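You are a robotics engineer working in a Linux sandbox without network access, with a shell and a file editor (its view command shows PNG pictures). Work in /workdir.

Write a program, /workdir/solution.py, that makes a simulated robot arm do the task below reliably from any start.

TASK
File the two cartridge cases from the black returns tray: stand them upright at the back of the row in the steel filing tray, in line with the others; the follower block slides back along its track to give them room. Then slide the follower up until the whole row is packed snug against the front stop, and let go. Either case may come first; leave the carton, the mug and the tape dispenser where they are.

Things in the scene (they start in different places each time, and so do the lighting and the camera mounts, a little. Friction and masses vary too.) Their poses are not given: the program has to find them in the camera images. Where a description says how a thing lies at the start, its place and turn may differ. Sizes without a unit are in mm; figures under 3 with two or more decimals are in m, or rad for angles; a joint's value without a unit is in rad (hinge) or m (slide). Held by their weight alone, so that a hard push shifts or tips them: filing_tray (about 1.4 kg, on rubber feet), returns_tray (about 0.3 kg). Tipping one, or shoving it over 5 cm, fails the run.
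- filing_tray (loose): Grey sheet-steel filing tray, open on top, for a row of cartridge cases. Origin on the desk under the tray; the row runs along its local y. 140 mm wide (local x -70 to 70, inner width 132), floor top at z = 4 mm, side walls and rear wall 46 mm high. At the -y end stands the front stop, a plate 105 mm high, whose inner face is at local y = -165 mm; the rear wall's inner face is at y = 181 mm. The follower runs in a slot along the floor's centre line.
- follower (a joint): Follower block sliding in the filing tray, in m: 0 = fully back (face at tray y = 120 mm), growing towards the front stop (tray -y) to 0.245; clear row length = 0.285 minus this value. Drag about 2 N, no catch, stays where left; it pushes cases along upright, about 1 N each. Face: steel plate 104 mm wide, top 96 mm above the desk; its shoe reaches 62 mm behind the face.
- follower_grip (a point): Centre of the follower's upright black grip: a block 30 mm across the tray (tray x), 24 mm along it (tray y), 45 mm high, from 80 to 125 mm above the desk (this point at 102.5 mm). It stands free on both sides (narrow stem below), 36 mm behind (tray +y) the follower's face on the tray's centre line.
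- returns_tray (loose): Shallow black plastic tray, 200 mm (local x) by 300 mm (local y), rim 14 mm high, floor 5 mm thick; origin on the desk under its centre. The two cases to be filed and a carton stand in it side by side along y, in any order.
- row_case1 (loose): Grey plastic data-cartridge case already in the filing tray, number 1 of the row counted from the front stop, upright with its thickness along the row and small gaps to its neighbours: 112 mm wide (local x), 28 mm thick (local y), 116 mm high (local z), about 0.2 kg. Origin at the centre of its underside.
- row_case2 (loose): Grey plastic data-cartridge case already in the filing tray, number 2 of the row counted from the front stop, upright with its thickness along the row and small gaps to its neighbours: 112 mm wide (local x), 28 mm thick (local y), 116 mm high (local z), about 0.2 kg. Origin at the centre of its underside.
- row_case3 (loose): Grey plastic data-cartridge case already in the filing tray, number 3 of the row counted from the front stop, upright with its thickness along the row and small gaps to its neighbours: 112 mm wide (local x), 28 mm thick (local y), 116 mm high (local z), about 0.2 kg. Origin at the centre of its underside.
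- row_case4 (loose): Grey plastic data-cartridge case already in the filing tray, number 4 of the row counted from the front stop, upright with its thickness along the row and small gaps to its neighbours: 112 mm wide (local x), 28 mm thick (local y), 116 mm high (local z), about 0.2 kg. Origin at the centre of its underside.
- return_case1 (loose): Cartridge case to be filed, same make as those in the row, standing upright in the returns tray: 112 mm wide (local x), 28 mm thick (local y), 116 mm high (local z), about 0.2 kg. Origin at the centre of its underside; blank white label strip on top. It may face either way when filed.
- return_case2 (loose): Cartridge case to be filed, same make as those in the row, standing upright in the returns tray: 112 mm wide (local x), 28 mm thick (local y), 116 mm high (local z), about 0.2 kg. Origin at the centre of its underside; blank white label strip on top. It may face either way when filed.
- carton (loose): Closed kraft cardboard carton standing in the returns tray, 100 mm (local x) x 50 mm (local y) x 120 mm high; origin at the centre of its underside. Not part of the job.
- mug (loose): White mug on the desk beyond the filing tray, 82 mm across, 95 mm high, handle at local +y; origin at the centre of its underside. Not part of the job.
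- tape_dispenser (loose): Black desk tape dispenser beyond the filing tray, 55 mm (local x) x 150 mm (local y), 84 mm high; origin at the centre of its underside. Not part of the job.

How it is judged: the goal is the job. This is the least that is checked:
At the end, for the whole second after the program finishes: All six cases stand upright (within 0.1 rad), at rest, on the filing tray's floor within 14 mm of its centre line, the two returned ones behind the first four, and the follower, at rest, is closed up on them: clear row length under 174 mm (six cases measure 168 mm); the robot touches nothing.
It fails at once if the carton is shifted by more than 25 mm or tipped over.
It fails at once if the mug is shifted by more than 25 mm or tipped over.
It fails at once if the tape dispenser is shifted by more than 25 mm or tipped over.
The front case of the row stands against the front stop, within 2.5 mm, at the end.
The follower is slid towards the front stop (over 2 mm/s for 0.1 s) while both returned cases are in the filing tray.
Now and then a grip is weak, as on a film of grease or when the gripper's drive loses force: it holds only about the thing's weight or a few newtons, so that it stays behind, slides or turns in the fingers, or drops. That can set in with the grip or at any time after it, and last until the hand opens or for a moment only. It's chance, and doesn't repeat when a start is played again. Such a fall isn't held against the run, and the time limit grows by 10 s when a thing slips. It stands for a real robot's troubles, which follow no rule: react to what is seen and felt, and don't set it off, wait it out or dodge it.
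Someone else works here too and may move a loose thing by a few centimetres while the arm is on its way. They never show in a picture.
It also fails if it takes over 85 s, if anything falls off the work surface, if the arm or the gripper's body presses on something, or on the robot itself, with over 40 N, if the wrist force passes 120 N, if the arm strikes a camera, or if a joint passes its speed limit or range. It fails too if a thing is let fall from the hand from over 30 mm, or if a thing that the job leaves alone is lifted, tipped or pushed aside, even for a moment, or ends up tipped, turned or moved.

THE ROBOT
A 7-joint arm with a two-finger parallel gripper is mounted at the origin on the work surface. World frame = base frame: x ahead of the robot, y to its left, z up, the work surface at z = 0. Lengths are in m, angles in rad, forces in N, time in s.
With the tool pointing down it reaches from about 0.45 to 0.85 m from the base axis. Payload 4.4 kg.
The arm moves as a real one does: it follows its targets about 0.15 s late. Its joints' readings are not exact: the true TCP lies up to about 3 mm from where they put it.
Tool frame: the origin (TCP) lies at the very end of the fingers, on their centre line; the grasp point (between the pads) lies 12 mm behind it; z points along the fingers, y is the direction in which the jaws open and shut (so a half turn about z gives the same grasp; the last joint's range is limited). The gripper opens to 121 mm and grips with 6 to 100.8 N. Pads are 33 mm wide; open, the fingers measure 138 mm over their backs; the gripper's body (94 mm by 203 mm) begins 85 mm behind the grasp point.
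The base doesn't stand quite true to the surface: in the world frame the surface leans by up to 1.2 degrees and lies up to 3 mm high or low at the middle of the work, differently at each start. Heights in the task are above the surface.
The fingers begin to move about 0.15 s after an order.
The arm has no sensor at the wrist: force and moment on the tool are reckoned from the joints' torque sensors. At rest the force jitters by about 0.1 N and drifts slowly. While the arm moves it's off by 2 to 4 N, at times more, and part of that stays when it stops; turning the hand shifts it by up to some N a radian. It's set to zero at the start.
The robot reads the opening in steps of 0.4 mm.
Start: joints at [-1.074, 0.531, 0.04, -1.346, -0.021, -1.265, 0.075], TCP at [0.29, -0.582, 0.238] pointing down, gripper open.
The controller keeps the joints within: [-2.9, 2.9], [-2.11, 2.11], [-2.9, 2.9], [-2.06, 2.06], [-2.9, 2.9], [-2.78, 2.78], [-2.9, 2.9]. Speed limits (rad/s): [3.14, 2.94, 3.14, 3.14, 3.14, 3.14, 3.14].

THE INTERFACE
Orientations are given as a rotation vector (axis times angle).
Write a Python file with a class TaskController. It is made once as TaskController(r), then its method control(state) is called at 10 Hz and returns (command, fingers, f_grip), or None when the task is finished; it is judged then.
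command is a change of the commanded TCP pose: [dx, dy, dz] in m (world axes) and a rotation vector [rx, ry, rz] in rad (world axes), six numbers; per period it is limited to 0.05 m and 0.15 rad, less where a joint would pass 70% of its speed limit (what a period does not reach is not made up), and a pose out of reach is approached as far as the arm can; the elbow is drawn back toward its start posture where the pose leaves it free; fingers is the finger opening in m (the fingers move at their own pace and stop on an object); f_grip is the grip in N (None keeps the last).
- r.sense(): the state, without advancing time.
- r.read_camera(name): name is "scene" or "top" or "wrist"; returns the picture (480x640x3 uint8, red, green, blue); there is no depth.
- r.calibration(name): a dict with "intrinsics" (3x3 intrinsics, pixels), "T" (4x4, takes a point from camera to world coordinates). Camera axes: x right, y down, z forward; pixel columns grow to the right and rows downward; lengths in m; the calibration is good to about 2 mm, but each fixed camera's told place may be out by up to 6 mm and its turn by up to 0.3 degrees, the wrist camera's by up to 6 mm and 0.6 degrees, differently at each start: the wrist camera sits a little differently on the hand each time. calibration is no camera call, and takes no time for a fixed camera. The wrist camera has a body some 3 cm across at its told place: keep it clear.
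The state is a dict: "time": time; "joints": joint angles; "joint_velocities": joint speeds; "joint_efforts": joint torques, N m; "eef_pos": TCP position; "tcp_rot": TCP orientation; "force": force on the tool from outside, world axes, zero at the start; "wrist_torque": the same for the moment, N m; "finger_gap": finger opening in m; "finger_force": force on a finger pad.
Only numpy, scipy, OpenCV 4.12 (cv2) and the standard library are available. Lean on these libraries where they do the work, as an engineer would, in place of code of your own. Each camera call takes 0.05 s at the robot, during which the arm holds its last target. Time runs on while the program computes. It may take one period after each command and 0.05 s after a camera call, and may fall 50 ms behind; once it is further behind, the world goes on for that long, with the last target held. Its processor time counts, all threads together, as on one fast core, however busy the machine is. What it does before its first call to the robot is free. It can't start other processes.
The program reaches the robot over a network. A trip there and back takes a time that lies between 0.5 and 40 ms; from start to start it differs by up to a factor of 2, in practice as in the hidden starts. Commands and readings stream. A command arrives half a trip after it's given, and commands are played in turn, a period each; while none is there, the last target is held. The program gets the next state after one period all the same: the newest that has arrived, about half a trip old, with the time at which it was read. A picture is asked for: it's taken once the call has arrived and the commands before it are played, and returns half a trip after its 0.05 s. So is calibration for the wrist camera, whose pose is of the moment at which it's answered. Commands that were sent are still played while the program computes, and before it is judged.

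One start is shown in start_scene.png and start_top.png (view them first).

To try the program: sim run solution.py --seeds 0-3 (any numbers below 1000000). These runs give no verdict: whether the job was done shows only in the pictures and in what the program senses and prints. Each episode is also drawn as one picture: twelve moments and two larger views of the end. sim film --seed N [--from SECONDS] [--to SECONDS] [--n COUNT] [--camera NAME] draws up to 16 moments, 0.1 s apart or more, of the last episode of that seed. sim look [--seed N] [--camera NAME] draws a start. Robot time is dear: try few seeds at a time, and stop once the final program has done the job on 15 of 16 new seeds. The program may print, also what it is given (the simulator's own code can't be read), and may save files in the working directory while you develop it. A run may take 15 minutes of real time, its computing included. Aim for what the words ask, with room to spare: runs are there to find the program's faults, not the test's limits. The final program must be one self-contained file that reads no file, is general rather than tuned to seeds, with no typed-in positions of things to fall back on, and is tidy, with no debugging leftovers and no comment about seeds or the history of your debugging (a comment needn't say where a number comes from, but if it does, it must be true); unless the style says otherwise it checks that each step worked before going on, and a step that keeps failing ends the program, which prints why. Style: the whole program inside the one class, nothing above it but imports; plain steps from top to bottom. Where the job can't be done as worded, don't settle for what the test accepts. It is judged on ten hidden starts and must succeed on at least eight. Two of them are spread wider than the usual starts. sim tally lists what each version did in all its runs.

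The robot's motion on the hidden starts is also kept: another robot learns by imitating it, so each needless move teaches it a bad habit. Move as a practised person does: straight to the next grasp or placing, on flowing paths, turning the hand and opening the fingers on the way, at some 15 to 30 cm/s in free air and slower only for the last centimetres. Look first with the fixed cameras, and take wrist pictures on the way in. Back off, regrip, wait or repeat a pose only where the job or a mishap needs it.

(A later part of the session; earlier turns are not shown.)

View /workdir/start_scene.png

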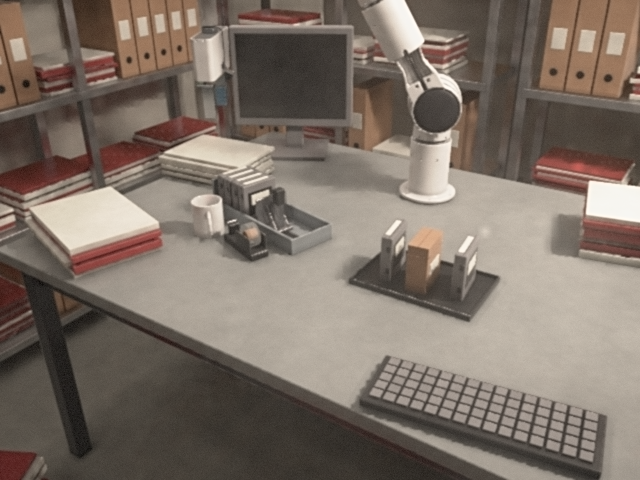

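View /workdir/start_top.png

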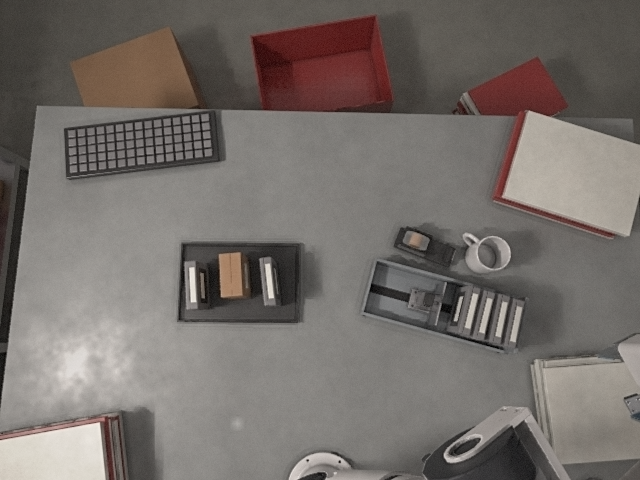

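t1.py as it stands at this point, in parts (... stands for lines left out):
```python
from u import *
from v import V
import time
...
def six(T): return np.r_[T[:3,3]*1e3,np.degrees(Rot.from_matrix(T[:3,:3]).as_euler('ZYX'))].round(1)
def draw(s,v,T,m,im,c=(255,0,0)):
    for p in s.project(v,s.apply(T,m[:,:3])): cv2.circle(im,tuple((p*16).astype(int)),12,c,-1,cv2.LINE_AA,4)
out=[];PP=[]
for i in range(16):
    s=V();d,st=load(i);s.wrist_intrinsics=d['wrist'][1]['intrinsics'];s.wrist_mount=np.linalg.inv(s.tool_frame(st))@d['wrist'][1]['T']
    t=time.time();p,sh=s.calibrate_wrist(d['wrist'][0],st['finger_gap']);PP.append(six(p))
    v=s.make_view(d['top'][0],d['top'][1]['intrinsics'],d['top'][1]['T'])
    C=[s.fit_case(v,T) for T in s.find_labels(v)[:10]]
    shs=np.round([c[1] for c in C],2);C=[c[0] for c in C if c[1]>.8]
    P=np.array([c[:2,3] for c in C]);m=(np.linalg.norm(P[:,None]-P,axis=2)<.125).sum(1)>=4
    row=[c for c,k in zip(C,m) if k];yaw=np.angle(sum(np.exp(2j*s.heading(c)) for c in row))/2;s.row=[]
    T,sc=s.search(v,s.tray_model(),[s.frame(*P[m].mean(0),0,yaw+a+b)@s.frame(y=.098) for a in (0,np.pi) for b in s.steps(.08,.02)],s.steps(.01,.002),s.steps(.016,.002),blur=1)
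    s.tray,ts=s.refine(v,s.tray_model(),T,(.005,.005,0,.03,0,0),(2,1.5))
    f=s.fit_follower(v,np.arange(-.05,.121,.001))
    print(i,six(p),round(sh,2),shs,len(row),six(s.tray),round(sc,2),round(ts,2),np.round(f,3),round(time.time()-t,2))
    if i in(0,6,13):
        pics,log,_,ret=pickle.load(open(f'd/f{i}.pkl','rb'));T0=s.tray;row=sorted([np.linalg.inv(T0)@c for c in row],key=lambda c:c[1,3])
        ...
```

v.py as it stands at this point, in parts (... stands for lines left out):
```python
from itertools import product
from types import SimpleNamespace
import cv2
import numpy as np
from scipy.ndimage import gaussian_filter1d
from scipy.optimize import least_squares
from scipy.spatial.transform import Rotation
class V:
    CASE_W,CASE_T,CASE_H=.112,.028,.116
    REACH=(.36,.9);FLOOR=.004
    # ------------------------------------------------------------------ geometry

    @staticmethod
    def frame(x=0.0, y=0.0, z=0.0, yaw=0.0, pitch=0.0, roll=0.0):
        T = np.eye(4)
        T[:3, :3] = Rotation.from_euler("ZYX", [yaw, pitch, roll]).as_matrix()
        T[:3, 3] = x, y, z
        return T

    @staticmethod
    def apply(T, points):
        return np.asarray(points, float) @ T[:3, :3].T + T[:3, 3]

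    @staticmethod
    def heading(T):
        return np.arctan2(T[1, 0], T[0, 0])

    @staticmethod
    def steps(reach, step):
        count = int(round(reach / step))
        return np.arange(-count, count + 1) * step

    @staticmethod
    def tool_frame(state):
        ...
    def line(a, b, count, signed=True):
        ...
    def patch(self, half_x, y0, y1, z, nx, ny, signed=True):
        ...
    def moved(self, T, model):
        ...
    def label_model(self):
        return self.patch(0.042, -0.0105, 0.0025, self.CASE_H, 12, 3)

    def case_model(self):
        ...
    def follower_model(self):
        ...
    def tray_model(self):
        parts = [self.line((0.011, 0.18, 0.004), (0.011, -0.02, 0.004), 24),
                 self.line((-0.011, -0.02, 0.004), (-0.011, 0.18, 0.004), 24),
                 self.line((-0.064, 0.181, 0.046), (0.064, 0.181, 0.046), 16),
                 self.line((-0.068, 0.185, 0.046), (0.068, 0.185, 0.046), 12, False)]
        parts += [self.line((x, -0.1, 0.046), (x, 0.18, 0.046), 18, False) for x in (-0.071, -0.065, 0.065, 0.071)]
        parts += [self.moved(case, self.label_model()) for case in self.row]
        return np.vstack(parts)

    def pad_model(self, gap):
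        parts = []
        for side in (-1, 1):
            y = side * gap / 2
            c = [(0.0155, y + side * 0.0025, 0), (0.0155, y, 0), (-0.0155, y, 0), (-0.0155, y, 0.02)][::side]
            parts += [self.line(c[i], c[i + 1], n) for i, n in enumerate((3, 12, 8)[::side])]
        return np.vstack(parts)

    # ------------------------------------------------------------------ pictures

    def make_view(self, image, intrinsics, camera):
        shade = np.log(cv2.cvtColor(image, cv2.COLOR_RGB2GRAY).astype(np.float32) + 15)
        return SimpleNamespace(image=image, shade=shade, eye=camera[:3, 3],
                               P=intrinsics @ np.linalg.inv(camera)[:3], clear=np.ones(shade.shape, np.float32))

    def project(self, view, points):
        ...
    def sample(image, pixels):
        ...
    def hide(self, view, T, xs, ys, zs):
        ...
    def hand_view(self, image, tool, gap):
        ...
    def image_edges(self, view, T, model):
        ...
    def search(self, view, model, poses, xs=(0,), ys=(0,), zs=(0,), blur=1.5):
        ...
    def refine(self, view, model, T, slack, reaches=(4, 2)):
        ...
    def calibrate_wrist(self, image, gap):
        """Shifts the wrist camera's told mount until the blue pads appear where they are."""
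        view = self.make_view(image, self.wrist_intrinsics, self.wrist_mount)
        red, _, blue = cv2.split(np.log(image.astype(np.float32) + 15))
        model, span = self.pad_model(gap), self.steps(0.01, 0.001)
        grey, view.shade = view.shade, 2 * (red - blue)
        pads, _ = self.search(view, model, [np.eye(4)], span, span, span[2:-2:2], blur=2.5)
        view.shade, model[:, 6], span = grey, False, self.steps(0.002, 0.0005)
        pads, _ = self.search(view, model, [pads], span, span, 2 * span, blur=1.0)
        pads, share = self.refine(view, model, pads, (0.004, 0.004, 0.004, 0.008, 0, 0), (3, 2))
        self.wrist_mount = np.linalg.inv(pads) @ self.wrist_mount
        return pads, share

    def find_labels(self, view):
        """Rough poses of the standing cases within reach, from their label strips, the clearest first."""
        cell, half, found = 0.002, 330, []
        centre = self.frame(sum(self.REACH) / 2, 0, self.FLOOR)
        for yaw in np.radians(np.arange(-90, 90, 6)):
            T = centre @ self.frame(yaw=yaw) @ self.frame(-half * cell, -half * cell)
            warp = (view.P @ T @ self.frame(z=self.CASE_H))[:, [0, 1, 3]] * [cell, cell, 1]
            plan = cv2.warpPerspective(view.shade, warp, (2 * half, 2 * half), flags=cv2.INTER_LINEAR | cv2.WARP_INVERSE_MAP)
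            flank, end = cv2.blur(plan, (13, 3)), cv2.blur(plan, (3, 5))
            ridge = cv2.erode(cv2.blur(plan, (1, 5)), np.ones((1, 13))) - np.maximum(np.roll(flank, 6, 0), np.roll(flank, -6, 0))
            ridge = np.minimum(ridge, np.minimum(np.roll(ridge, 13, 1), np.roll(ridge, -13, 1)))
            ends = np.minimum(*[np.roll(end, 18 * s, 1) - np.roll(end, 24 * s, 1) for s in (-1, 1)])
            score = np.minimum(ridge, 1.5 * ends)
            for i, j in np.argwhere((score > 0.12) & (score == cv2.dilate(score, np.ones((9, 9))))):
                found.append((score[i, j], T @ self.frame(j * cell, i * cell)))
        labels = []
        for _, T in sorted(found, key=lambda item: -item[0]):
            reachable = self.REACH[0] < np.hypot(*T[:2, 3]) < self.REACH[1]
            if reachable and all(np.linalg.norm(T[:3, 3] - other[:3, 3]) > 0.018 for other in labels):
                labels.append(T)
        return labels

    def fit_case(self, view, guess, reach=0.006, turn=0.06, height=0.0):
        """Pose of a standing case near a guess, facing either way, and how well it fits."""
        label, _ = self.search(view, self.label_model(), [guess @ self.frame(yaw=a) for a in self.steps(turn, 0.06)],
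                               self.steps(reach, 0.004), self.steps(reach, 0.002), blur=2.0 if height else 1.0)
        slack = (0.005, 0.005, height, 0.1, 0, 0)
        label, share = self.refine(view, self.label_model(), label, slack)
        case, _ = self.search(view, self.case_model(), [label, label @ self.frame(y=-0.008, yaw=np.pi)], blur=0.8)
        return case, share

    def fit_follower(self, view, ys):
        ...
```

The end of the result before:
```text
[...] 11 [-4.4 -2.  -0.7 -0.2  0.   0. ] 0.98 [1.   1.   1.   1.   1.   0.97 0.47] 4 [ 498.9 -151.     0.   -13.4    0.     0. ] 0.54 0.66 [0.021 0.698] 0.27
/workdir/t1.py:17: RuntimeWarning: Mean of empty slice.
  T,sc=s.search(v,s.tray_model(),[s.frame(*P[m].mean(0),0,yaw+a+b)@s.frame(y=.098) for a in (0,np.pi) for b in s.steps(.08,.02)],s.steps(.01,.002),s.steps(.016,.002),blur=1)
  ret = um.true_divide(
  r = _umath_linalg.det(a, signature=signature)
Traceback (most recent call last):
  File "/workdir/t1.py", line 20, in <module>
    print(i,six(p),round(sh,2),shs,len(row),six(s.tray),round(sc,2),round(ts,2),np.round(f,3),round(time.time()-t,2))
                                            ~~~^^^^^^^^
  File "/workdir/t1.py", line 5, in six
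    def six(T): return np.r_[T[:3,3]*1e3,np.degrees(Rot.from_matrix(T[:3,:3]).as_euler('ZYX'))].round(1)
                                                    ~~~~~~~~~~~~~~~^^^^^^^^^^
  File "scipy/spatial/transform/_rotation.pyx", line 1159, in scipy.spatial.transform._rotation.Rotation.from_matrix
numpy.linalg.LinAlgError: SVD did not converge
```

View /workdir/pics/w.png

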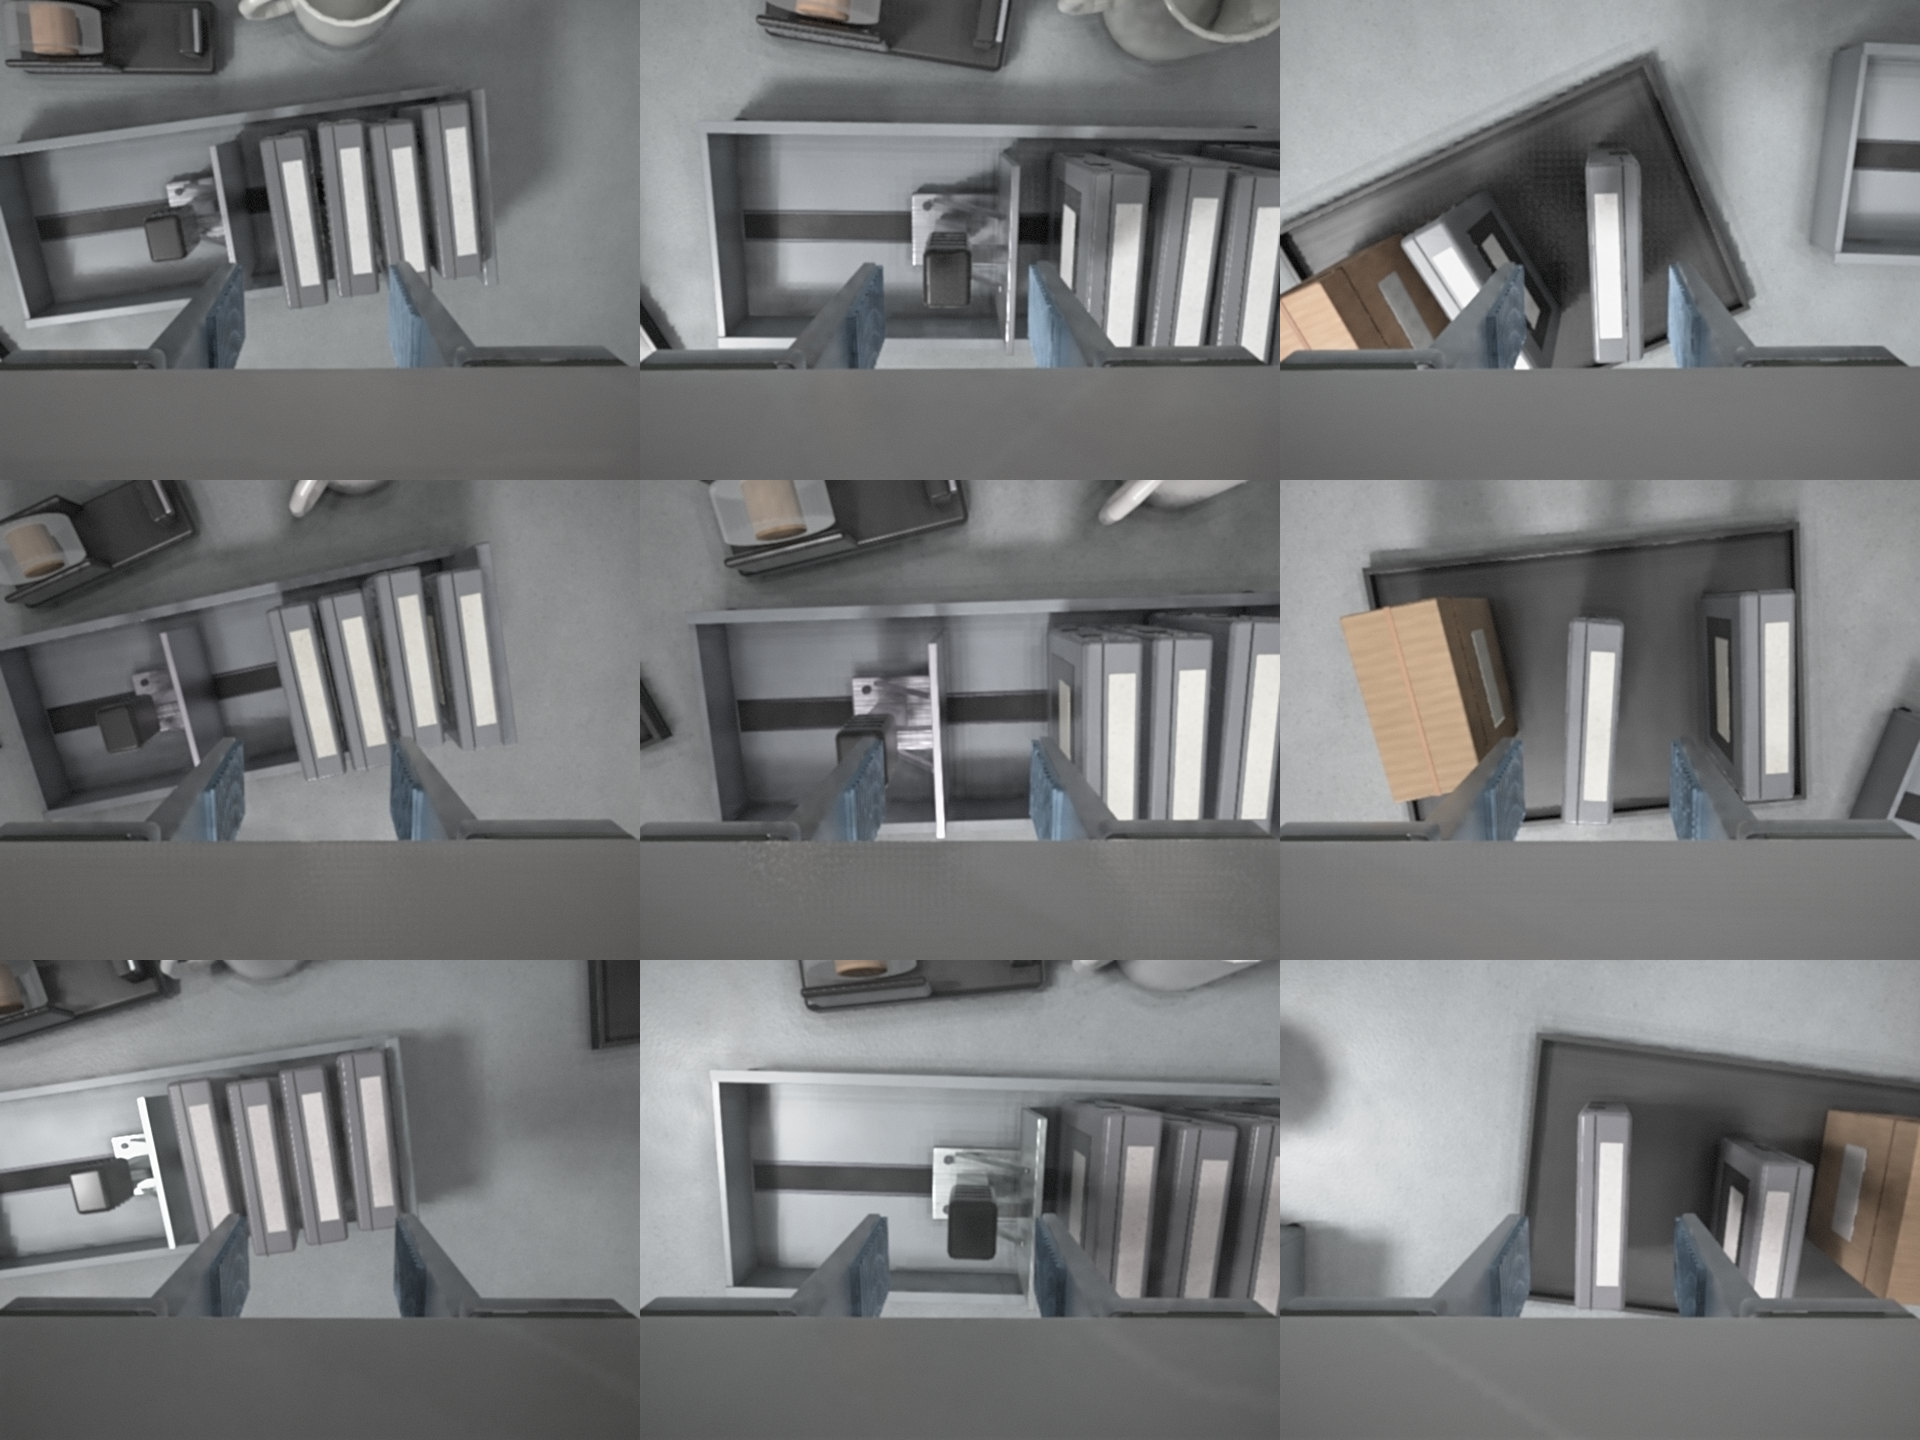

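```bash
cd /workdir; sed -n 1,7p t1.py > th.py; cat > t2.py <<'E'
from th import *
for i in range(16):
    s=V();d,st=load(i)
    v=s.make_view(d['top'][0],d['top'][1]['intrinsics'],d['top'][1]['T'])
    C=[s.fit_case(v,T) for T in s.find_labels(v)[:9]]
    print(i,' | '.join('%d %d %.2f %.2f'%(*c[:2,3]*1e3,sh,s.search(v,s.case_model(),[c],blur=.8)[1]) for c,sh in C))
out=[]
for i in (0,6,13):
    s=V();d,st=load(i);s.wrist_intrinsics=d['wrist'][1]['intrinsics'];s.wrist_mount=np.linalg.inv(s.tool_frame(st))@d['wrist'][1]['T']
    print(six(s.calibrate_wrist(d['wrist'][0],st['finger_gap'])[0]));s.row=[]
    pics,log,row,ret=pickle.load(open(f'd/f{i}.pkl','rb'));M=s.wrist_mount
    print('again',six(s.calibrate_wrist(pics[7][1],pics[7][3]['finger_gap'])[0]));s.wrist_mount=M
    for k in (3,5):
        tag,im,a,b,c,e=pics[k];w=s.hand_view(im,s.tool_frame(b),b['finger_gap'])
        T0=s.frame(*row[:,1:3].mean(0),0,row[:,3].mean())@s.frame(y=.1)
        T,sc=s.search(w,s.tray_model(),[T0@s.frame(yaw=a) for a in s.steps(.06,.01)],s.steps(.016,.001),s.steps(.024,.001))
        T,ts=s.refine(w,s.tray_model(),T,(.005,.005,.006,.03,.008,.008));print(i,k,six(T))
        o=rect(im,s.wrist_intrinsics,np.linalg.inv(T)@w.tool@M,.046,(0,.11),0,.2,.16,.0002*1.6)
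        for x in(-.071,-.065,.065,.071): o[int((.08-x)/.00032),::12]=(255,0,0)
        for y in(.181,.185): o[::12,int((.21-y)/.00032)]=(255,0,0)
        out.append(o)
        for z,lo,hi in((.046,.058,.078),(.046,-.078,-.058),(.004,-.018,.018)):
            xs=np.arange(lo,hi,.0002);P=np.array([[(x,y,z) for y in np.arange(.11,.17,.002)] for x in xs])
            g=np.gradient(s.sample(w.shade,s.project(w,s.apply(T,P))).mean(1));g=np.convolve(g,np.hanning(9),'same');A=abs(g)
            print('    ',[(round(float(xs[j]*1e3),1),round(float(g[j]),2)) for j in range(1,len(g)-1) if A[j]>.015 and A[j]>=A[j-1] and A[j]>A[j+1]])
save('z',grid(out,3))
E
OPENBLAS_NUM_THREADS=1 python3 t2.py
```

View /workdir/pics/z.png

```text
0 483 -152 1.00 0.66 | 466 -218 0.90 0.73 | 523 235 0.93 0.75 | 511 314 1.00 0.79 | 465 -252 0.97 0.69 | 478 -187 1.00 0.71
1 588 191 1.00 0.71 | 600 126 0.93 0.71 | 580 225 0.97 0.73 | 586 -335 0.97 0.71 | 599 159 1.00 0.71 | 611 -257 0.93 0.73 | 570 187 0.80 0.61 | 580 155 0.87 0.64
2 604 233 0.97 0.73 | 532 -247 1.00 0.69 | 539 -214 1.00 0.69 | 525 -280 1.00 0.67 | 545 -179 1.00 0.64 | 582 290 1.00 0.77 | 101 -349 0.50 0.40 | 126 494 0.37 0.35
3 509 -43 1.00 0.73 | 510 25 0.93 0.74 | 511 -9 0.93 0.72 | 427 -370 0.93 0.63 | 473 -198 1.00 0.69 | 512 58 1.00 0.71 | 102 -346 0.60 0.37 | 173 525 0.37 0.43
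4 445 349 1.00 0.79 | 438 259 0.97 0.76 | 572 -198 0.93 0.67 | 580 -162 1.00 0.63 | 555 -261 1.00 0.65 | 564 -228 0.97 0.73 | 549 -193 0.77 0.56 | 125 463 0.90 0.57 | 649 -99 0.47 0.33
5 530 248 1.00 0.76 | 607 -214 0.97 0.66 | 524 144 0.97 0.75 | 628 -36 0.90 0.70 | 527 213 0.97 0.75 | 528 179 1.00 0.77 | 120 499 0.53 0.36 | 127 462 0.77 0.54 | 534 122 0.40 0.41
6 508 161 0.97 0.72 | 474 248 1.00 0.74 | 417 -304 1.00 0.61 | 422 -234 1.00 0.70 | 426 -269 0.87 0.71 | 423 -202 1.00 0.60
7 473 74 1.00 0.71 | 484 177 1.00 0.65 | 485 142 0.97 0.75 | 477 109 0.93 0.73 | 575 -309 1.00 0.75 | 549 -130 1.00 0.66 | 118 489 0.33 0.33 | 122 455 0.67 0.54 | 524 317 0.53 0.39
8 568 -286 1.00 0.69 | 485 332 0.97 0.73 | 561 -252 0.90 0.75 | 551 -186 0.97 0.69 | 555 169 0.97 0.68 | 560 -218 1.00 0.74 | 128 462 0.43 0.32
9 533 15 1.00 0.74 | 535 -19 1.00 0.76 | 528 47 0.93 0.71 | 532 -299 0.93 0.67 | 523 83 1.00 0.73 | 549 -395 1.00 0.62 | 93 -354 0.56 0.41
10 391 318 1.00 0.69 | 454 266 1.00 0.74 | 513 -184 1.00 0.64 | 506 -218 0.93 0.68 | 496 -283 0.97 0.63 | 500 -249 0.93 0.68
11 536 265 1.00 0.74 | 485 -193 1.00 0.71 | 465 -293 1.00 0.65 | 480 -226 1.00 0.76 | 553 360 1.00 0.74 | 470 -260 0.97 0.75 | 107 -350 0.47 0.43
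12 569 -195 1.00 0.73 | 470 45 0.70 0.74 | 459 -20 0.93 0.70 | 476 82 0.97 0.74 | 460 13 0.93 0.75 | 98 -365 0.50 0.41 | 492 -357 1.00 0.69 | 163 -470 0.67 0.40 | 131 453 0.60 0.48
13 616 -172 1.00 0.66 | 591 -267 0.93 0.74 | 510 131 1.00 0.71 | 521 199 1.00 0.66 | 510 95 1.00 0.67 | 511 165 0.97 0.70
14 75 -350 0.43 0.40 | 462 -303 0.93 0.75 | 547 47 1.00 0.71 | 563 -52 1.00 0.68 | 477 -206 1.00 0.75 | 559 -19 0.97 0.73 | 551 14 0.90 0.73 | 178 495 0.63 0.48 | 525 94 0.33 0.34
15 519 210 1.00 0.71 | 526 278 1.00 0.70 | 618 -144 1.00 0.69 | 603 -211 0.90 0.69 | 605 -176 0.90 0.72 | 595 -242 0.97 0.61 | 86 -612 0.47 0.17
[-3.1 -0.6  3.2  0.4  0.   0. ]
again [-1.2 -0.1 -4.  -0.4  0.   0. ]
0 3 [ 491.7 -108.5   -0.2  -14.7    0.4    0.3]
     [(61.6, -0.04), (64.2, 0.19), (72.2, -0.27), (74.4, 0.05)]
     [(-72.0, 0.04), (-64.8, -0.18), (-59.0, -0.02)]
     [(-11.6, -0.13), (-9.2, -0.11), (8.2, 0.08), (11.2, 0.14)]
0 5 [ 492.6 -109.8    0.8  -14.9    0.1    0.7]
     [(59.4, -0.02), (61.2, -0.02), (63.8, 0.24), (71.6, -0.31), (73.4, 0.06), (75.6, 0.02), (76.8, 0.02)]
     [(-73.2, 0.09), (-65.0, -0.22)]
     [(-12.2, -0.12), (-9.6, -0.19), (7.8, 0.15), (9.2, -0.03), (10.8, 0.18)]
[-0.3 -1.1  5.9  0.2  0.   0. ]
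again [ 0.1 -0.   0.5 -0.1  0.   0. ]
6 3 [ 427.3 -151.9    0.6   -4.3    0.7    0.6]
     [(61.6, -0.04), (64.4, 0.18), (72.0, -0.16), (75.2, 0.02)]
     [(-64.8, -0.09)]
     [(-11.2, -0.2), (7.8, 0.08), (10.8, 0.21)]
6 5 [ 428.1 -153.8    1.6   -4.6    0.4    2.2]
     [(59.8, -0.03), (64.2, 0.2), (71.4, -0.19), (73.2, 0.02)]
     [(-72.8, -0.12), (-68.6, 0.03), (-64.4, 0.02), (-62.4, 0.02), (-59.0, -0.07)]
     [(-14.2, 0.02), (-11.0, -0.22), (8.0, 0.09), (11.0, 0.26)]
[ 0.4 -2.9  3.9 -0.1  0.   0. ]
again [-0.6 -0.1 -2.5 -0.1  0.   0. ]
13 3 [519.9 237.6   1.8  -7.5  -0.2  -0.1]
     [(61.2, -0.02), (64.2, 0.12), (71.2, -0.17), (74.2, 0.06)]
     [(-71.4, 0.02), (-64.8, -0.14), (-58.6, -0.02)]
     [(-12.2, -0.09), (-9.2, -0.19), (-6.8, 0.02), (7.6, 0.2), (10.8, 0.1)]
13 5 [519.8 238.3   1.9  -7.5  -0.   -0.2]
     [(63.8, 0.17), (71.0, -0.22), (73.0, 0.05)]
     [(-72.2, 0.09), (-65.0, -0.16)]
     [(-12.6, -0.11), (-9.4, -0.24), (5.2, -0.02), (7.6, 0.24), (10.8, 0.12)]
```

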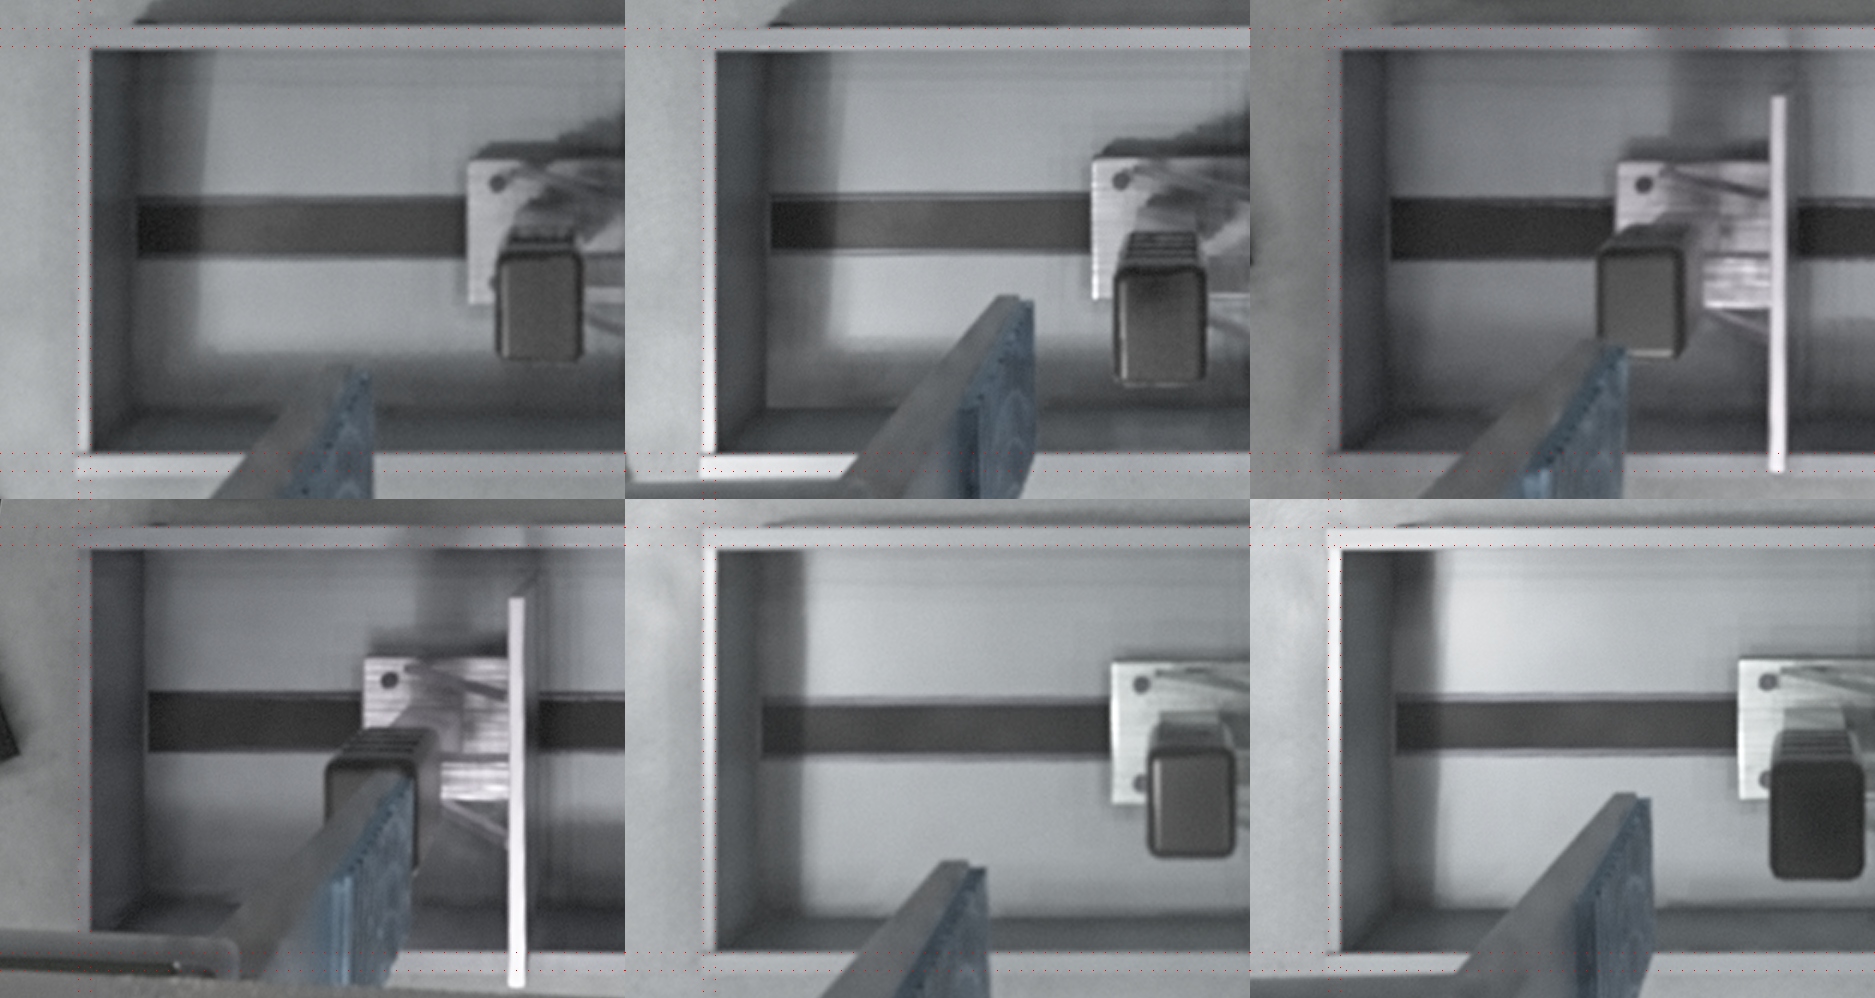

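```bash
cd /workdir; python3 - <<'E'
v=open('vis.txt').read()
def rep(a,b):
    global v
    assert a in v,a
    v=v.replace(a,b)
rep("""        parts += [self.line((x, -0.1, 0.046), (x, 0.18, 0.046), 18, False) for x in (-0.071, -0.065, 0.065, 0.071)]
""","""        parts += [self.line((x, -0.1, 0.046), (x, 0.18, 0.046), 18, False) for x in (-0.0715, 0.0715)]
""")
rep("""                 self.line((-0.064, 0.181""","""                 self.line((0.0645, 0.18, 0.046), (0.0645, -0.06, 0.046), 20),
                 self.line((-0.0645, -0.06, 0.046), (-0.0645, 0.18, 0.046), 20),
                 self.line((-0.064, 0.181""")
rep("self.CASE_H, 12, 3)","self.CASE_H, 12, 5)")
rep("0.0025, 0), (0.0155, y, 0), (-0.0155, y, 0),","0.0025, 0.001), (0.0155, y, 0.001), (-0.0155, y, 0.001),")
rep("""            reachable = self.REACH[0] < np.hypot(*T[:2, 3]) < self.REACH[1]
            if reachable and all(np.linalg.norm(T[:3, 3] - other[:3, 3]) > 0.018 for other in labels):
""","""            apart = all(np.any(np.abs(self.offset(other, T)[:2]) > (0.09, 0.022)) for other in labels)
            if apart and self.reachable(T):
""")
rep("""    @staticmethod
    def steps(""",'''    @staticmethod
    def offset(base, T):
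        """Position of a pose in the frame of another."""
        return np.linalg.solve(base, T)[:3, 3]

    def reachable(self, T):
        return self.REACH[0] < np.hypot(*T[:2, 3]) < self.REACH[1] and T[0, 3] > 0.4 * abs(T[1, 3])

    @staticmethod
    def steps(''')
rep("""        self.wrist_mount = np.linalg.inv(pads) @ self.wrist_mount
        return pads, share
""","""        if share > 0.5:
            self.wrist_mount = np.linalg.solve(pads, self.wrist_mount)
""")
v=v[:v.index("    def fit_case")]
head='''from collections import deque
from itertools import combinations, product
from types import SimpleNamespace

import cv2
import numpy as np
from scipy.ndimage import gaussian_filter1d
from scipy.optimize import least_squares
from scipy.spatial.transform import Rotation, Slerp


class TaskController:
    """Files the two returned cartridge cases and packs the row with the follower.

    Poses of things are 4x4 matrices. Hand poses are (x, y, z, yaw, pitch, roll), with
    zero angles for a hand that points down and whose jaws open along world y.
    Steps that move the robot are generators that yield one command a period.
    """

    PERIOD = 0.1
    SMOOTHING = np.array([1, 3, 4, 3, 1]) / 12   # rounds the corners and speed changes of a path
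    FAST, NEAR, CREEP = 0.28, 0.12, 0.01         # speeds: free air, between things, up to a contact
    REACH = (0.36, 0.9)
    TRIES = 3

    CASE_W, CASE_T, CASE_H = 0.112, 0.028, 0.116
    FLOOR, FRONT_STOP, TRACK_END = 0.004, -0.165, 0.120
    GRIP_BEHIND, GRIP_HEIGHT = 0.036, 0.101      # fingertips on the follower's grip, from its face and the desk
    GRASP_HEIGHT = 0.072                         # fingertips above the underside of a held case
    FINGER_ROOM = 0.019                          # gap left in front of a case as it is filed
    HOVER, TRAVEL, CARRY = 0.15, 0.21, 0.235     # fingertip heights: above things, empty hand, with a case

    class Failure(Exception):
        """A step that cannot be completed."""

    def __init__(self, r):
        cv2.setNumThreads(1)
        self.robot = r
        self.script = self.run()

    def control(self, state):
        self.state = state
        try:
            return next(self.script, None)
        except self.Failure as failure:
            print("Stopped:", failure)
            return None

    # ------------------------------------------------------------------ the job

    def run(self):
        self.prepare()
        self.survey()
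        yield from self.make_room()
        for _ in range(2):
            yield from self.file_case()
        yield from self.pack_row()
        print("Done: six cases are packed against the front stop.")

    def prepare(self):
        tool = self.tool_frame(self.state)
        self.hold_at(self.hand_pose(tool))
        self.commanded = self.aim.copy()
        self.opening, self.squeeze, self.carrying = self.state["finger_gap"], 40.0, False
        told = self.robot.calibration("wrist")
        self.wrist_intrinsics, self.wrist_mount = np.array(told["intrinsics"]), np.linalg.solve(tool, told["T"])
        self.calibrate_wrist(self.robot.read_camera("wrist"), self.opening)

    def survey(self):
        """Finds the six cases, the filing tray and its follower in the top picture."""
        for _ in range(self.TRIES):
            view = self.look("top")
            fits = [self.fit_case(view, label) for label in self.find_labels(view)[:8]]
            cases = [case for case, share in fits if share > 0.6][:6]
            if len(cases) == 6:
                break
        else:
            raise self.Failure("the six cases are not all in sight")
        places = np.array([case[:2, 3] for case in cases])
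        row = list(min(combinations(range(6), 4), key=lambda group: places[list(group)].var(axis=0).sum()))
        self.returns = [case for i, case in enumerate(cases) if i not in row]

        yaw = np.angle(sum(np.exp(2j * self.heading(cases[i])) for i in row)) / 2
        row_middle = self.FRONT_STOP + 2.4 * self.CASE_T
        guesses = [self.frame(*places[row].mean(axis=0), 0, yaw + way + turn) @ self.frame(y=-row_middle)
                   for way in (0, np.pi) for turn in self.steps(0.08, 0.02)]
        self.row = []
        tray, _ = self.search(view, self.tray_model(), guesses, self.steps(0.01, 0.002), self.steps(0.016, 0.002), blur=1)
        self.tray, share = self.refine(view, self.tray_model(), tray, (0.005, 0.005, 0, 0.03, 0, 0), (2, 1.5))
        if share < 0.4:
            raise self.Failure("the filing tray is not in sight")
        self.row = sorted((np.linalg.solve(self.tray, cases[i]) for i in row), key=lambda case: case[1, 3])
        self.locate_follower(view)

    def make_room(self):
        """Draws the follower back far enough for the missing cases and the fingers beside them."""
        for _ in range(self.TRIES):
            yield from self.grasp_follower()
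            wanted = min(self.row_end() + (6 - len(self.row)) * (self.CASE_T + self.FINGER_ROOM) + 0.021,
                         self.TRACK_END - 0.003)
            yield from self.glide(self.grip_pose(wanted), 0.15)
            yield from self.wait(5)
            followed = 0.02 < self.state["finger_gap"] < 0.028
            self.follower = wanted
            yield from self.release(0.04)
            if followed:
                return
        raise self.Failure("the follower does not slide back")

    def file_case(self):
        for _ in range(self.TRIES + 1):
            if (yield from self.pick_case()) and (yield from self.place_case()):
                return
            yield from self.recover_case()
        raise self.Failure("a case keeps getting away")

    def pick_case(self):
        """Grasps the nearest returned case by its flat faces; False if it is not in the hand afterwards."""
        case = min(self.returns, key=lambda T: np.linalg.norm(T[:2, 3] - self.aim[:2]))
        yield from self.travel(self.grasp_pose(case), self.TRAVEL, opening=0.048)
        case, share = self.fit_case(self.look("wrist"), case, reach=0.056, turn=0.42)
        if share < 0.7:
            return False
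        self.returns.sort(key=lambda T: np.linalg.norm(self.offset(case, T)))
        self.returns[0] = case
        if not (yield from self.descend(self.grasp_pose(case))):
            return False
        self.carrying = yield from self.close_on(self.CASE_T)
        return self.carrying

    def place_case(self):
        """Stands the held case behind the row; False if it got away."""
        yield from self.travel(self.grasp_pose(self.tray @ self.next_slot()), self.CARRY)
        if self.lost():
            return False
        view = self.look("wrist")
        held = self.fit_held_case(view)
        self.locate_tray(view)
        slot = self.next_slot()
        yield from self.set_down(self.grasp_pose(self.tray @ slot))
        if self.lost():
            return False
        yield from self.release(self.CASE_T + 0.01)
        self.row.append(slot @ self.frame(yaw=0 if held[0, 0] > 0 else np.pi))
        self.returns.pop(0)
        return True

    def recover_case(self):
        print("recover")
        yield from self.release(0.048)
        yield from self.wait(10)
        self.look("top"), self.look("scene"), self.look("wrist")
        raise self.Failure("lost")

    def pack_row(self):
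        """Slides the follower up until the row bears on the front stop, lets go and checks the result."""
        packed = self.FRONT_STOP + 6 * self.CASE_T
        for _ in range(self.TRIES):
            yield from self.grasp_follower()
            along = self.tray[:3, 1]
            if (yield from self.glide(self.grip_pose(packed + 0.008), 0.08, self.resistance(along, 22, self.free_force))):
                yield from self.glide(self.grip_pose(packed + 0.004), self.CREEP)
                yield from self.glide(self.grip_pose(packed - 0.008), 0.007, self.resistance(along, 16, self.free_force))
            yield from self.release(0.038)
            yield from self.glide(self.at_height(self.aim, 0.18), 0.2)
            yield from self.wait(5)
            view = self.look("wrist")
            for i, case in enumerate(self.row):
                case[1, 3] = self.FRONT_STOP + (i + 0.5) * self.CASE_T
            self.locate_tray(view)
            self.locate_follower(view)
            if abs(self.follower - packed) < 0.004:
                return
        raise self.Failure("the row does not close up")

    # ------------------------------------------------------------------ places for the hand

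    def row_end(self):
        return self.row[-1][1, 3] + self.CASE_T / 2

    def next_slot(self):
        return self.frame(0, self.row_end() + self.FINGER_ROOM + self.CASE_T / 2, self.FLOOR)

    def hand_pose(self, T):
        return np.r_[T[:3, 3], Rotation.from_matrix(T[:3, :3]).as_euler("ZYX")]

    def outward(self, T):
        """The pose or its half turn, whichever has its x axis pointing away from the robot."""
        return T if T[:2, 0] @ T[:2, 3] > 0 else T @ self.frame(yaw=np.pi)

    def grasp_pose(self, case):
        return self.hand_pose(self.outward(case @ self.frame(z=self.GRASP_HEIGHT)))

    def grip_pose(self, face):
        return self.hand_pose(self.outward(self.tray @ self.frame(0, face + self.GRIP_BEHIND, self.GRIP_HEIGHT)))

    @staticmethod
    def at_height(pose, z):
        return np.r_[pose[:2], z, pose[3:]]

    # ------------------------------------------------------------------ motions

    def grasp_follower(self):
        for _ in range(self.TRIES):
            yield from self.travel(self.grip_pose(self.follower), self.TRAVEL, opening=0.04)
            view = self.look("wrist")
            self.locate_tray(view)
            self.locate_follower(view)
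            if (yield from self.descend(self.grip_pose(self.follower))) and (yield from self.close_on(0.024)):
                return
            yield from self.release(0.04)
        raise self.Failure("the follower's grip cannot be grasped")

    def travel(self, pose, height, opening=None):
        """Up, across and down towards a pose; returns while the hand is still sinking to hover height."""
        if self.aim[2] < height - 0.01:
            yield from self.glide(self.at_height(self.aim, height if self.carrying else self.HOVER + 0.01), 0.22)
        self.opening = opening or self.opening
        yield from self.glide(self.at_height(pose, height), self.FAST)
        yield from self.glide(self.at_height(pose, height - (0.025 if self.carrying else 0.05)), 0.07 if self.carrying else 0.13)

    def line_up(self, pose):
        """Takes out the sideways error that a picture showed, before the hand gets down between things."""
        error = np.linalg.norm(pose[:2] - self.aim[:2]) + 0.05 * abs(pose[3] - self.aim[3])
        yield from self.glide(self.at_height(pose, self.aim[2] - 0.008), self.NEAR)
        if error > 0.015:
            yield from self.wait(2)

    def descend(self, pose):
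        """Lowers the open fingers round a thing; False if they land on something."""
        yield from self.line_up(pose)
        blocked = self.resistance((0, 0, 1), 9)
        return (yield from self.glide(pose, self.NEAR, blocked)) and (yield from self.wait(4, blocked))

    def set_down(self, pose):
        """Lowers the held case until it is felt to stand."""
        yield from self.line_up(pose)
        blocked = self.resistance((0, 0, 1), 9)
        if (yield from self.glide(self.at_height(pose, pose[2] + 0.012), 0.15, blocked)):
            if (yield from self.glide(self.at_height(pose, pose[2] + 0.004), 0.02, blocked)):
                yield from self.glide(self.at_height(pose, pose[2] - 0.016), 0.015, self.resistance((0, 0, 1), 4))

    def close_on(self, width):
        """Shuts the fingers; True if they stop on something of that width."""
        self.opening, self.free_force = width - 0.016, np.array(self.state["force"])
        for _ in range(15):
            before = self.state["finger_gap"]
            yield self.command()
            if abs(self.state["finger_gap"] - before) < 0.001 and before < width + 0.003:
                break
        return abs(self.state["finger_gap"] - width) < 0.003

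    def release(self, opening):
        self.opening, self.carrying = opening, False
        for _ in range(12):
            yield self.command()
            if self.state["finger_gap"] > opening - 0.006:
                return

    def lost(self):
        return self.carrying and self.state["finger_gap"] < self.opening + 0.01

    def resistance(self, direction, limit, reference=None):
        """A test for the force along a direction rising by more than the limit."""
        reference = np.array(self.state["force"]) if reference is None else reference
        return lambda: (self.state["force"] - reference) @ direction > limit

    def glide(self, pose, speed, stop=None):
        """Leads the aim to a pose; False if the hand was stopped on the way."""
        change = pose - self.aim
        duration = max(np.linalg.norm(change[:3]) / speed, np.linalg.norm(change[3:]) / 0.9)
        count = max(1, int(np.ceil(duration / self.PERIOD - 0.2)))
        return (yield from self.follow(np.linspace(self.aim, pose, count + 1)[1:], stop))

    def wait(self, periods, stop=None):
        """Lets the hand catch up with the aim."""
        return (yield from self.follow([self.aim] * periods, stop))

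    def follow(self, path, stop):
        for pose in path:
            if self.lost():
                return False
            if stop and stop():
                self.hold_at(np.r_[self.state["eef_pos"], self.commanded[3:]])
                return False
            self.aim = pose
            yield self.command()
        return True

    def hold_at(self, pose):
        self.aim = pose
        self.aims = deque([pose] * len(self.SMOOTHING), maxlen=len(self.SMOOTHING))

    def command(self):
        self.aims.append(self.aim)
        old, new = self.commanded, self.SMOOTHING @ np.array(self.aims)
        turn = Rotation.from_euler("ZYX", new[3:]) * Rotation.from_euler("ZYX", old[3:]).inv()
        self.commanded = new
        return np.r_[new[:3] - old[:3], turn.as_rotvec()], self.opening, self.squeeze

'''
rep("    def make_view(",'''    def look(self, name):
        if name != "wrist":
            told = self.robot.calibration(name)
            return self.make_view(self.robot.read_camera(name), np.array(told["intrinsics"]), np.array(told["T"]))
        before, image, after = self.robot.sense(), self.robot.read_camera(name), self.robot.sense()
        # The picture shows the start of the call's 0.05 s, and the hand may be moving.
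        part = 1 - 0.05 / max(after["time"] - before["time"], 0.05)
        turn = Slerp([0, 1], Rotation.from_rotvec([before["tcp_rot"], after["tcp_rot"]]))(part)
        place = (1 - part) * np.array(before["eef_pos"]) + part * np.array(after["eef_pos"])
        return self.hand_view(image, self.tool_frame({"eef_pos": place, "tcp_rot": turn.as_rotvec()}), after["finger_gap"])

    def make_view(''')
rep("shade=shade, eye=camera[:3, 3],","shade=shade, eye=camera[:3, 3], tool=None,")
v+='''    def fit_case(self, view, guess, reach=0.006, turn=0.06):
        """Pose of a standing case near a guess, facing either way, and how well it fits."""
        close, label = view.tool is not None, self.label_model()
        case, _ = self.search(view, label, [guess @ self.frame(yaw=a) for a in self.steps(turn, 0.06)],
                              self.steps(reach, 0.003), self.steps(reach, 0.002), blur=2.5 if close else 1.0)
        case, share = self.refine(view, label, case, (0.005, 0.005, 0.008 * close, 0.1, 0, 0), (7, 4, 2) if close else (3, 2))
        case, _ = self.search(view, self.case_model(), [case, case @ self.frame(y=-0.008, yaw=np.pi)], blur=1.0)
        return case, share

    def fit_held_case(self, view):
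        """Pose of the held case in the hand. The case is then masked in the view."""
        poses = [view.tool @ self.frame(yaw=way, pitch=pitch) @ self.frame(z=-self.GRASP_HEIGHT)
                 for way in (0, np.pi) for pitch in self.steps(0.3, 0.1)]
        case, _ = self.search(view, self.case_model(), poses, self.steps(0.016, 0.002), self.steps(0.001, 0.001),
                              np.arange(-0.042, 0.012, 0.003), blur=2.5)
        case, share = self.refine(view, self.label_model(), case, (0.01, 0.002, 0.01, 0.01, 0.05, 0), (6, 3, 2))
        self.hide(view, case, (-0.06, 0.06), (-0.016, 0.016), (0, self.CASE_H))
        return np.linalg.solve(view.tool, case)

    def locate_tray(self, view):
        """Updates the filing tray's pose, which someone may have changed."""
        model, wide = self.tray_model(), self.steps(0.052, 0.004)
        turned = [self.tray @ self.frame(yaw=a) for a in self.steps(0.24, 0.03)]
        rough, _ = self.search(view, model[::2], turned, wide, wide, blur=3.0)
        fits = []
        for guess, reach in ((self.tray, 0.014), (rough, 0.004)):
            span = self.steps(reach, 0.002)
            tray, _ = self.search(view, model, [guess @ self.frame(yaw=a) for a in self.steps(0.015, 0.015)], span, span, blur=2.0)
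            fits.append(self.refine(view, model, tray, (0.005, 0.005, 0.004, 0.03, 0.004, 0.004)))
        tray, share = max(fits, key=lambda fit: fit[1])
        if share < 0.35:
            raise self.Failure("the filing tray is not in sight")
        self.tray = tray
        return share

    def locate_follower(self, view):
        """Updates the tray y of the follower's face."""
        places = np.arange(self.row_end() - 0.01, self.TRACK_END + 0.004, 0.0005)
        face, contrast = self.search(view, self.follower_model(), [self.tray], ys=places, blur=1.0)
        if contrast < 0.15:
            raise self.Failure("the follower is not in sight")
        self.follower = self.offset(self.tray, face)[1]
        return contrast
'''
open('solution.py','w').write(head+v)
E
cat > dbg.txt <<'E'

import pickle
Base=TaskController
def six(T): return np.r_[T[:3,3]*1e3,np.degrees(Rotation.from_matrix(T[:3,:3]).as_euler('ZYX'))].round(1)
np.set_printoptions(precision=2,suppress=True,linewidth=170)
class TaskController(Base):
    def __init__(s,r):
        Base.__init__(s,r);s.log=[];s.views=[]
    def say(s,*a): print('%.1f'%s.state['time'],*a)
    def control(s,st):
        c=None
        try: c=Base.control(s,st)
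        finally:
            if c is None:
                tag=int(s.robot.calibration('top')['T'][0,3]*1e7);print('TAG',tag)
                fin=[(n,s.robot.read_camera(n)) for n in('scene','top')]
                pickle.dump((s.log,s.views,fin,s.wrist_intrinsics,s.wrist_mount),open('/workdir/d/r%d.pkl'%tag,'wb'))
        if c is not None:
            s.log.append((st,s.commanded,s.opening,s.carrying));c=s.tamper(c)
            if s.carrying and st['finger_force']<20 and s.log[-2][0]['finger_force']>=20: s.say('WEAK',st['finger_force'],st['finger_gap'],st['eef_pos']*1e3)
        return c
    def tamper(s,c): return c
    def look(s,n):
        v=Base.look(s,n);s.views.append(dict(n=n,t=s.state['time'],image=v.image,P=v.P,eye=v.eye,tool=v.tool,st=s.state,gap=s.state['finger_gap'],**{k:pickle.loads(pickle.dumps(getattr(s,k,None))) for k in('tray','row','follower','returns')}));return v
    def make_view(s,image,*a):
        v=Base.make_view(s,image,*a);v.image=image;return v
    def refine(s,*a,**k):
        r=Base.refine(s,*a,**k);s.shs=(getattr(s,'shs',[])+[round(float(r[1]),2)])[-2:];return r
    def search(s,*a,**k):
        r=Base.search(s,*a,**k);s.sc=round(float(r[1]),2);return r
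    def locate_tray(s,v):
        r=Base.locate_tray(s,v);s.say('tray',six(s.tray),s.shs);return r
    def locate_follower(s,v):
        r=Base.locate_follower(s,v);s.say('  fol %.1f'%(s.follower*1e3),s.sc,'rowend %.1f'%(s.row_end()*1e3));return r
    def fit_case(s,v,g,*a,**k):
        r=Base.fit_case(s,v,g,*a,**k)
        if v.tool is not None and k.get('reach',0)>.03:s.say('case',six(r[0]),round(r[1],2),'moved',(r[0]-g)[:3,3]*1e3)
        return r
    def fit_held_case(s,v):
        r=Base.fit_held_case(s,v);s.say('held',None if r is None else six(r),s.shs[-1]);return r
    def set_down(s,p,*a):
        r=yield from Base.set_down(s,p,*a);s.say('  down dz %.1f'%((s.state['eef_pos'][2]-p[2])*1e3),s.state['force'],r);return r
    def release(s,o):
        s.say('  release at',s.offset(s.tray,s.tool_frame(s.state))*1e3,s.state['force']);yield from Base.release(s,o)
E
cat > go.sh <<'E'
cat solution.py dbg.txt $2 > dev.py; sim run dev.py --seeds $1 > log 2>&1
awk '/^seed/{s=$2;sub(":","",s)} /TAG/{print "mv d/r"$2".pkl d/run"s".pkl"}' log | sh; grep -v -E "TAG|^d/|printed" log
E
sh go.sh 0-2
```

```text
seed 0: ran (33.3 s, 0.74 s of it while the program computed)
  peaks (forces smoothed over 0.04 s; joint_speed as a share of its limit): {'wrist_N': 50.71, 'joint_speed': 0.18}
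    0.0   fol 2.2 0.76 rowend -31.3
    2.9 tray [ 491.8 -110.3    1.4  -14.9   -0.6    0.6] [0.59, 0.46]
    2.9   fol 0.7 0.35 rowend -31.3
    5.5   release at [ -1.68 117.47 101.36] [-16.67  -2.29  11.12]
    7.4 case [514.3 231.2  -2.  169.6   0.    0. ] 1.0 moved [-9.38 -4.35 -5.98]
    11.6 held [ 35.7  -0.1 -78.3 179.6  17.1  -0.1] 0.94
    11.6 tray [ 492.5 -108.3    0.4  -14.5    0.6    0.8] [0.77, 0.77]
    14.5   down dz -9.4 [-13.02   1.66  22.69] None
    14.5   release at [ 0.19  1.24 66.57] [-13.02   1.66  22.69]
    17.2 case [502.5 309.9   0.7  16.5   0.    0. ] 0.97 moved [-9.07 -4.4  -3.32]
    21.6 held [  44.3    2.1 -101.     1.4  -19.4   -0.4] 0.32
    21.6 tray [ 491.1 -107.8    0.9  -14.6    1.2    0.6] [0.66, 0.66]
    24.4   down dz -8.1 [-10.9   -0.14  19.58] None
    24.4   release at [ 0.41 48.3  67.96] [-10.9   -0.14  19.58]
    25.8 tray [ 490.2 -109.4    1.5  -14.9    1.3    0.2] [0.64, 0.64]
    25.8   fol 81.7 0.51 rowend 62.7
    30.4   release at [  0.74  35.54 100.88] [-0.61 10.81 -1.82]
    31.6 tray [ 489.5 -112.7    0.8  -14.8    1.2    0.9] [0.71, 0.71]
    31.6   fol 4.0 0.32 rowend 3.0
    Done: six cases are packed against the front stop.
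seed 1: ran (38.99 s, 0.72 s of it while the program computed)
  peaks (forces smoothed over 0.04 s; joint_speed as a share of its limit): {'wrist_N': 26.95, 'joint_speed': 0.17}
    0.0   fol 8.9 0.54 rowend -32.1
    4.2 tray [573.6 259.7  -1.2  12.1   0.5  -0.3] [0.76, 0.76]
    4.2   fol 7.4 0.51 rowend -32.1
    7.0   release at [ -1.34 117.27 101.83] [-4.26  2.61 11.58]
    10.3 case [ 614.  -264.9   -8.1  -41.5    0.     0. ] 1.0 moved [  2.08  -7.58 -12.08]
    15.3 held [ 23.2   1.1 -74.2  -0.5 -11.1   0.2] 0.9
    15.3 tray [573.6 260.4  -0.5  12.1   0.6  -0.3] [0.81, 0.81]
    18.2   down dz -10.3 [1.26 6.82 0.5 ] None
    18.2   release at [ 0.16  0.65 65.71] [1.26 6.82 0.5 ]
    21.6 case [ 588.4 -343.9   -6.5  -35.     0.     0. ] 1.0 moved [  1.77  -8.02 -10.46]
    23.6 WEAK 16.066363155841827 0.027832 [ 588.35 -344.1    65.54]
    27.1 held [ 16.3   0.5 -74.1  -0.4  -7.6   0.1] 0.9
    27.1 tray [573.  259.7  -0.5  12.1   0.5  -0.1] [0.67, 0.67]
    29.9   down dz -8.0 [-2.02  5.93 17.32] None
    29.9   release at [ 0.11 47.54 68.01] [-2.02  5.93 17.32]
    31.4 tray [571.4 260.6  -4.3  12.1   1.    1.5] [0.62, 0.62]
    31.4   fol 84.4 0.48 rowend 61.9
    36.1   release at [  1.17  41.78 103.25] [-4.14 20.32 22.7 ]
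    37.3 tray [573.1 259.8  -0.3  12.    0.8  -0.1] [0.66, 0.66]
    37.3   fol 3.5 0.27 rowend 3.0
    Done: six cases are packed against the front stop.
seed 2: ran (10.29 s, 0.3 s of it while the program computed)
  peaks (forces smoothed over 0.04 s; joint_speed as a share of its limit): {'wrist_N': 13.47, 'joint_speed': 0.14}
    0.0   fol 9.5 0.61 rowend -30.0
    2.8 tray [ 546.7 -138.3   -2.1  -12.     0.6    0.4] [0.7, 0.7]
    2.8   fol 8.0 0.58 rowend -30.0
    5.4   release at [ -0.86 118.85 101.76] [-8.71 -0.06 12.05]
    7.4 case [ 593.4  229.3   -5.1 -166.6    0.     0. ] 0.47 moved [-10.12  -4.14  -9.14]
    recover
    7.4   release at [-24.04 368.71 198.65] [-0.49  2.61  1.5 ]
    Stopped: lost
seed 0 drawn, picture: /workdir/pics/film_22_0.png
seed 1 drawn, picture: /workdir/pics/film_22_1.png
seed 2 drawn, picture: /workdir/pics/film_22_2.png
3 run
```

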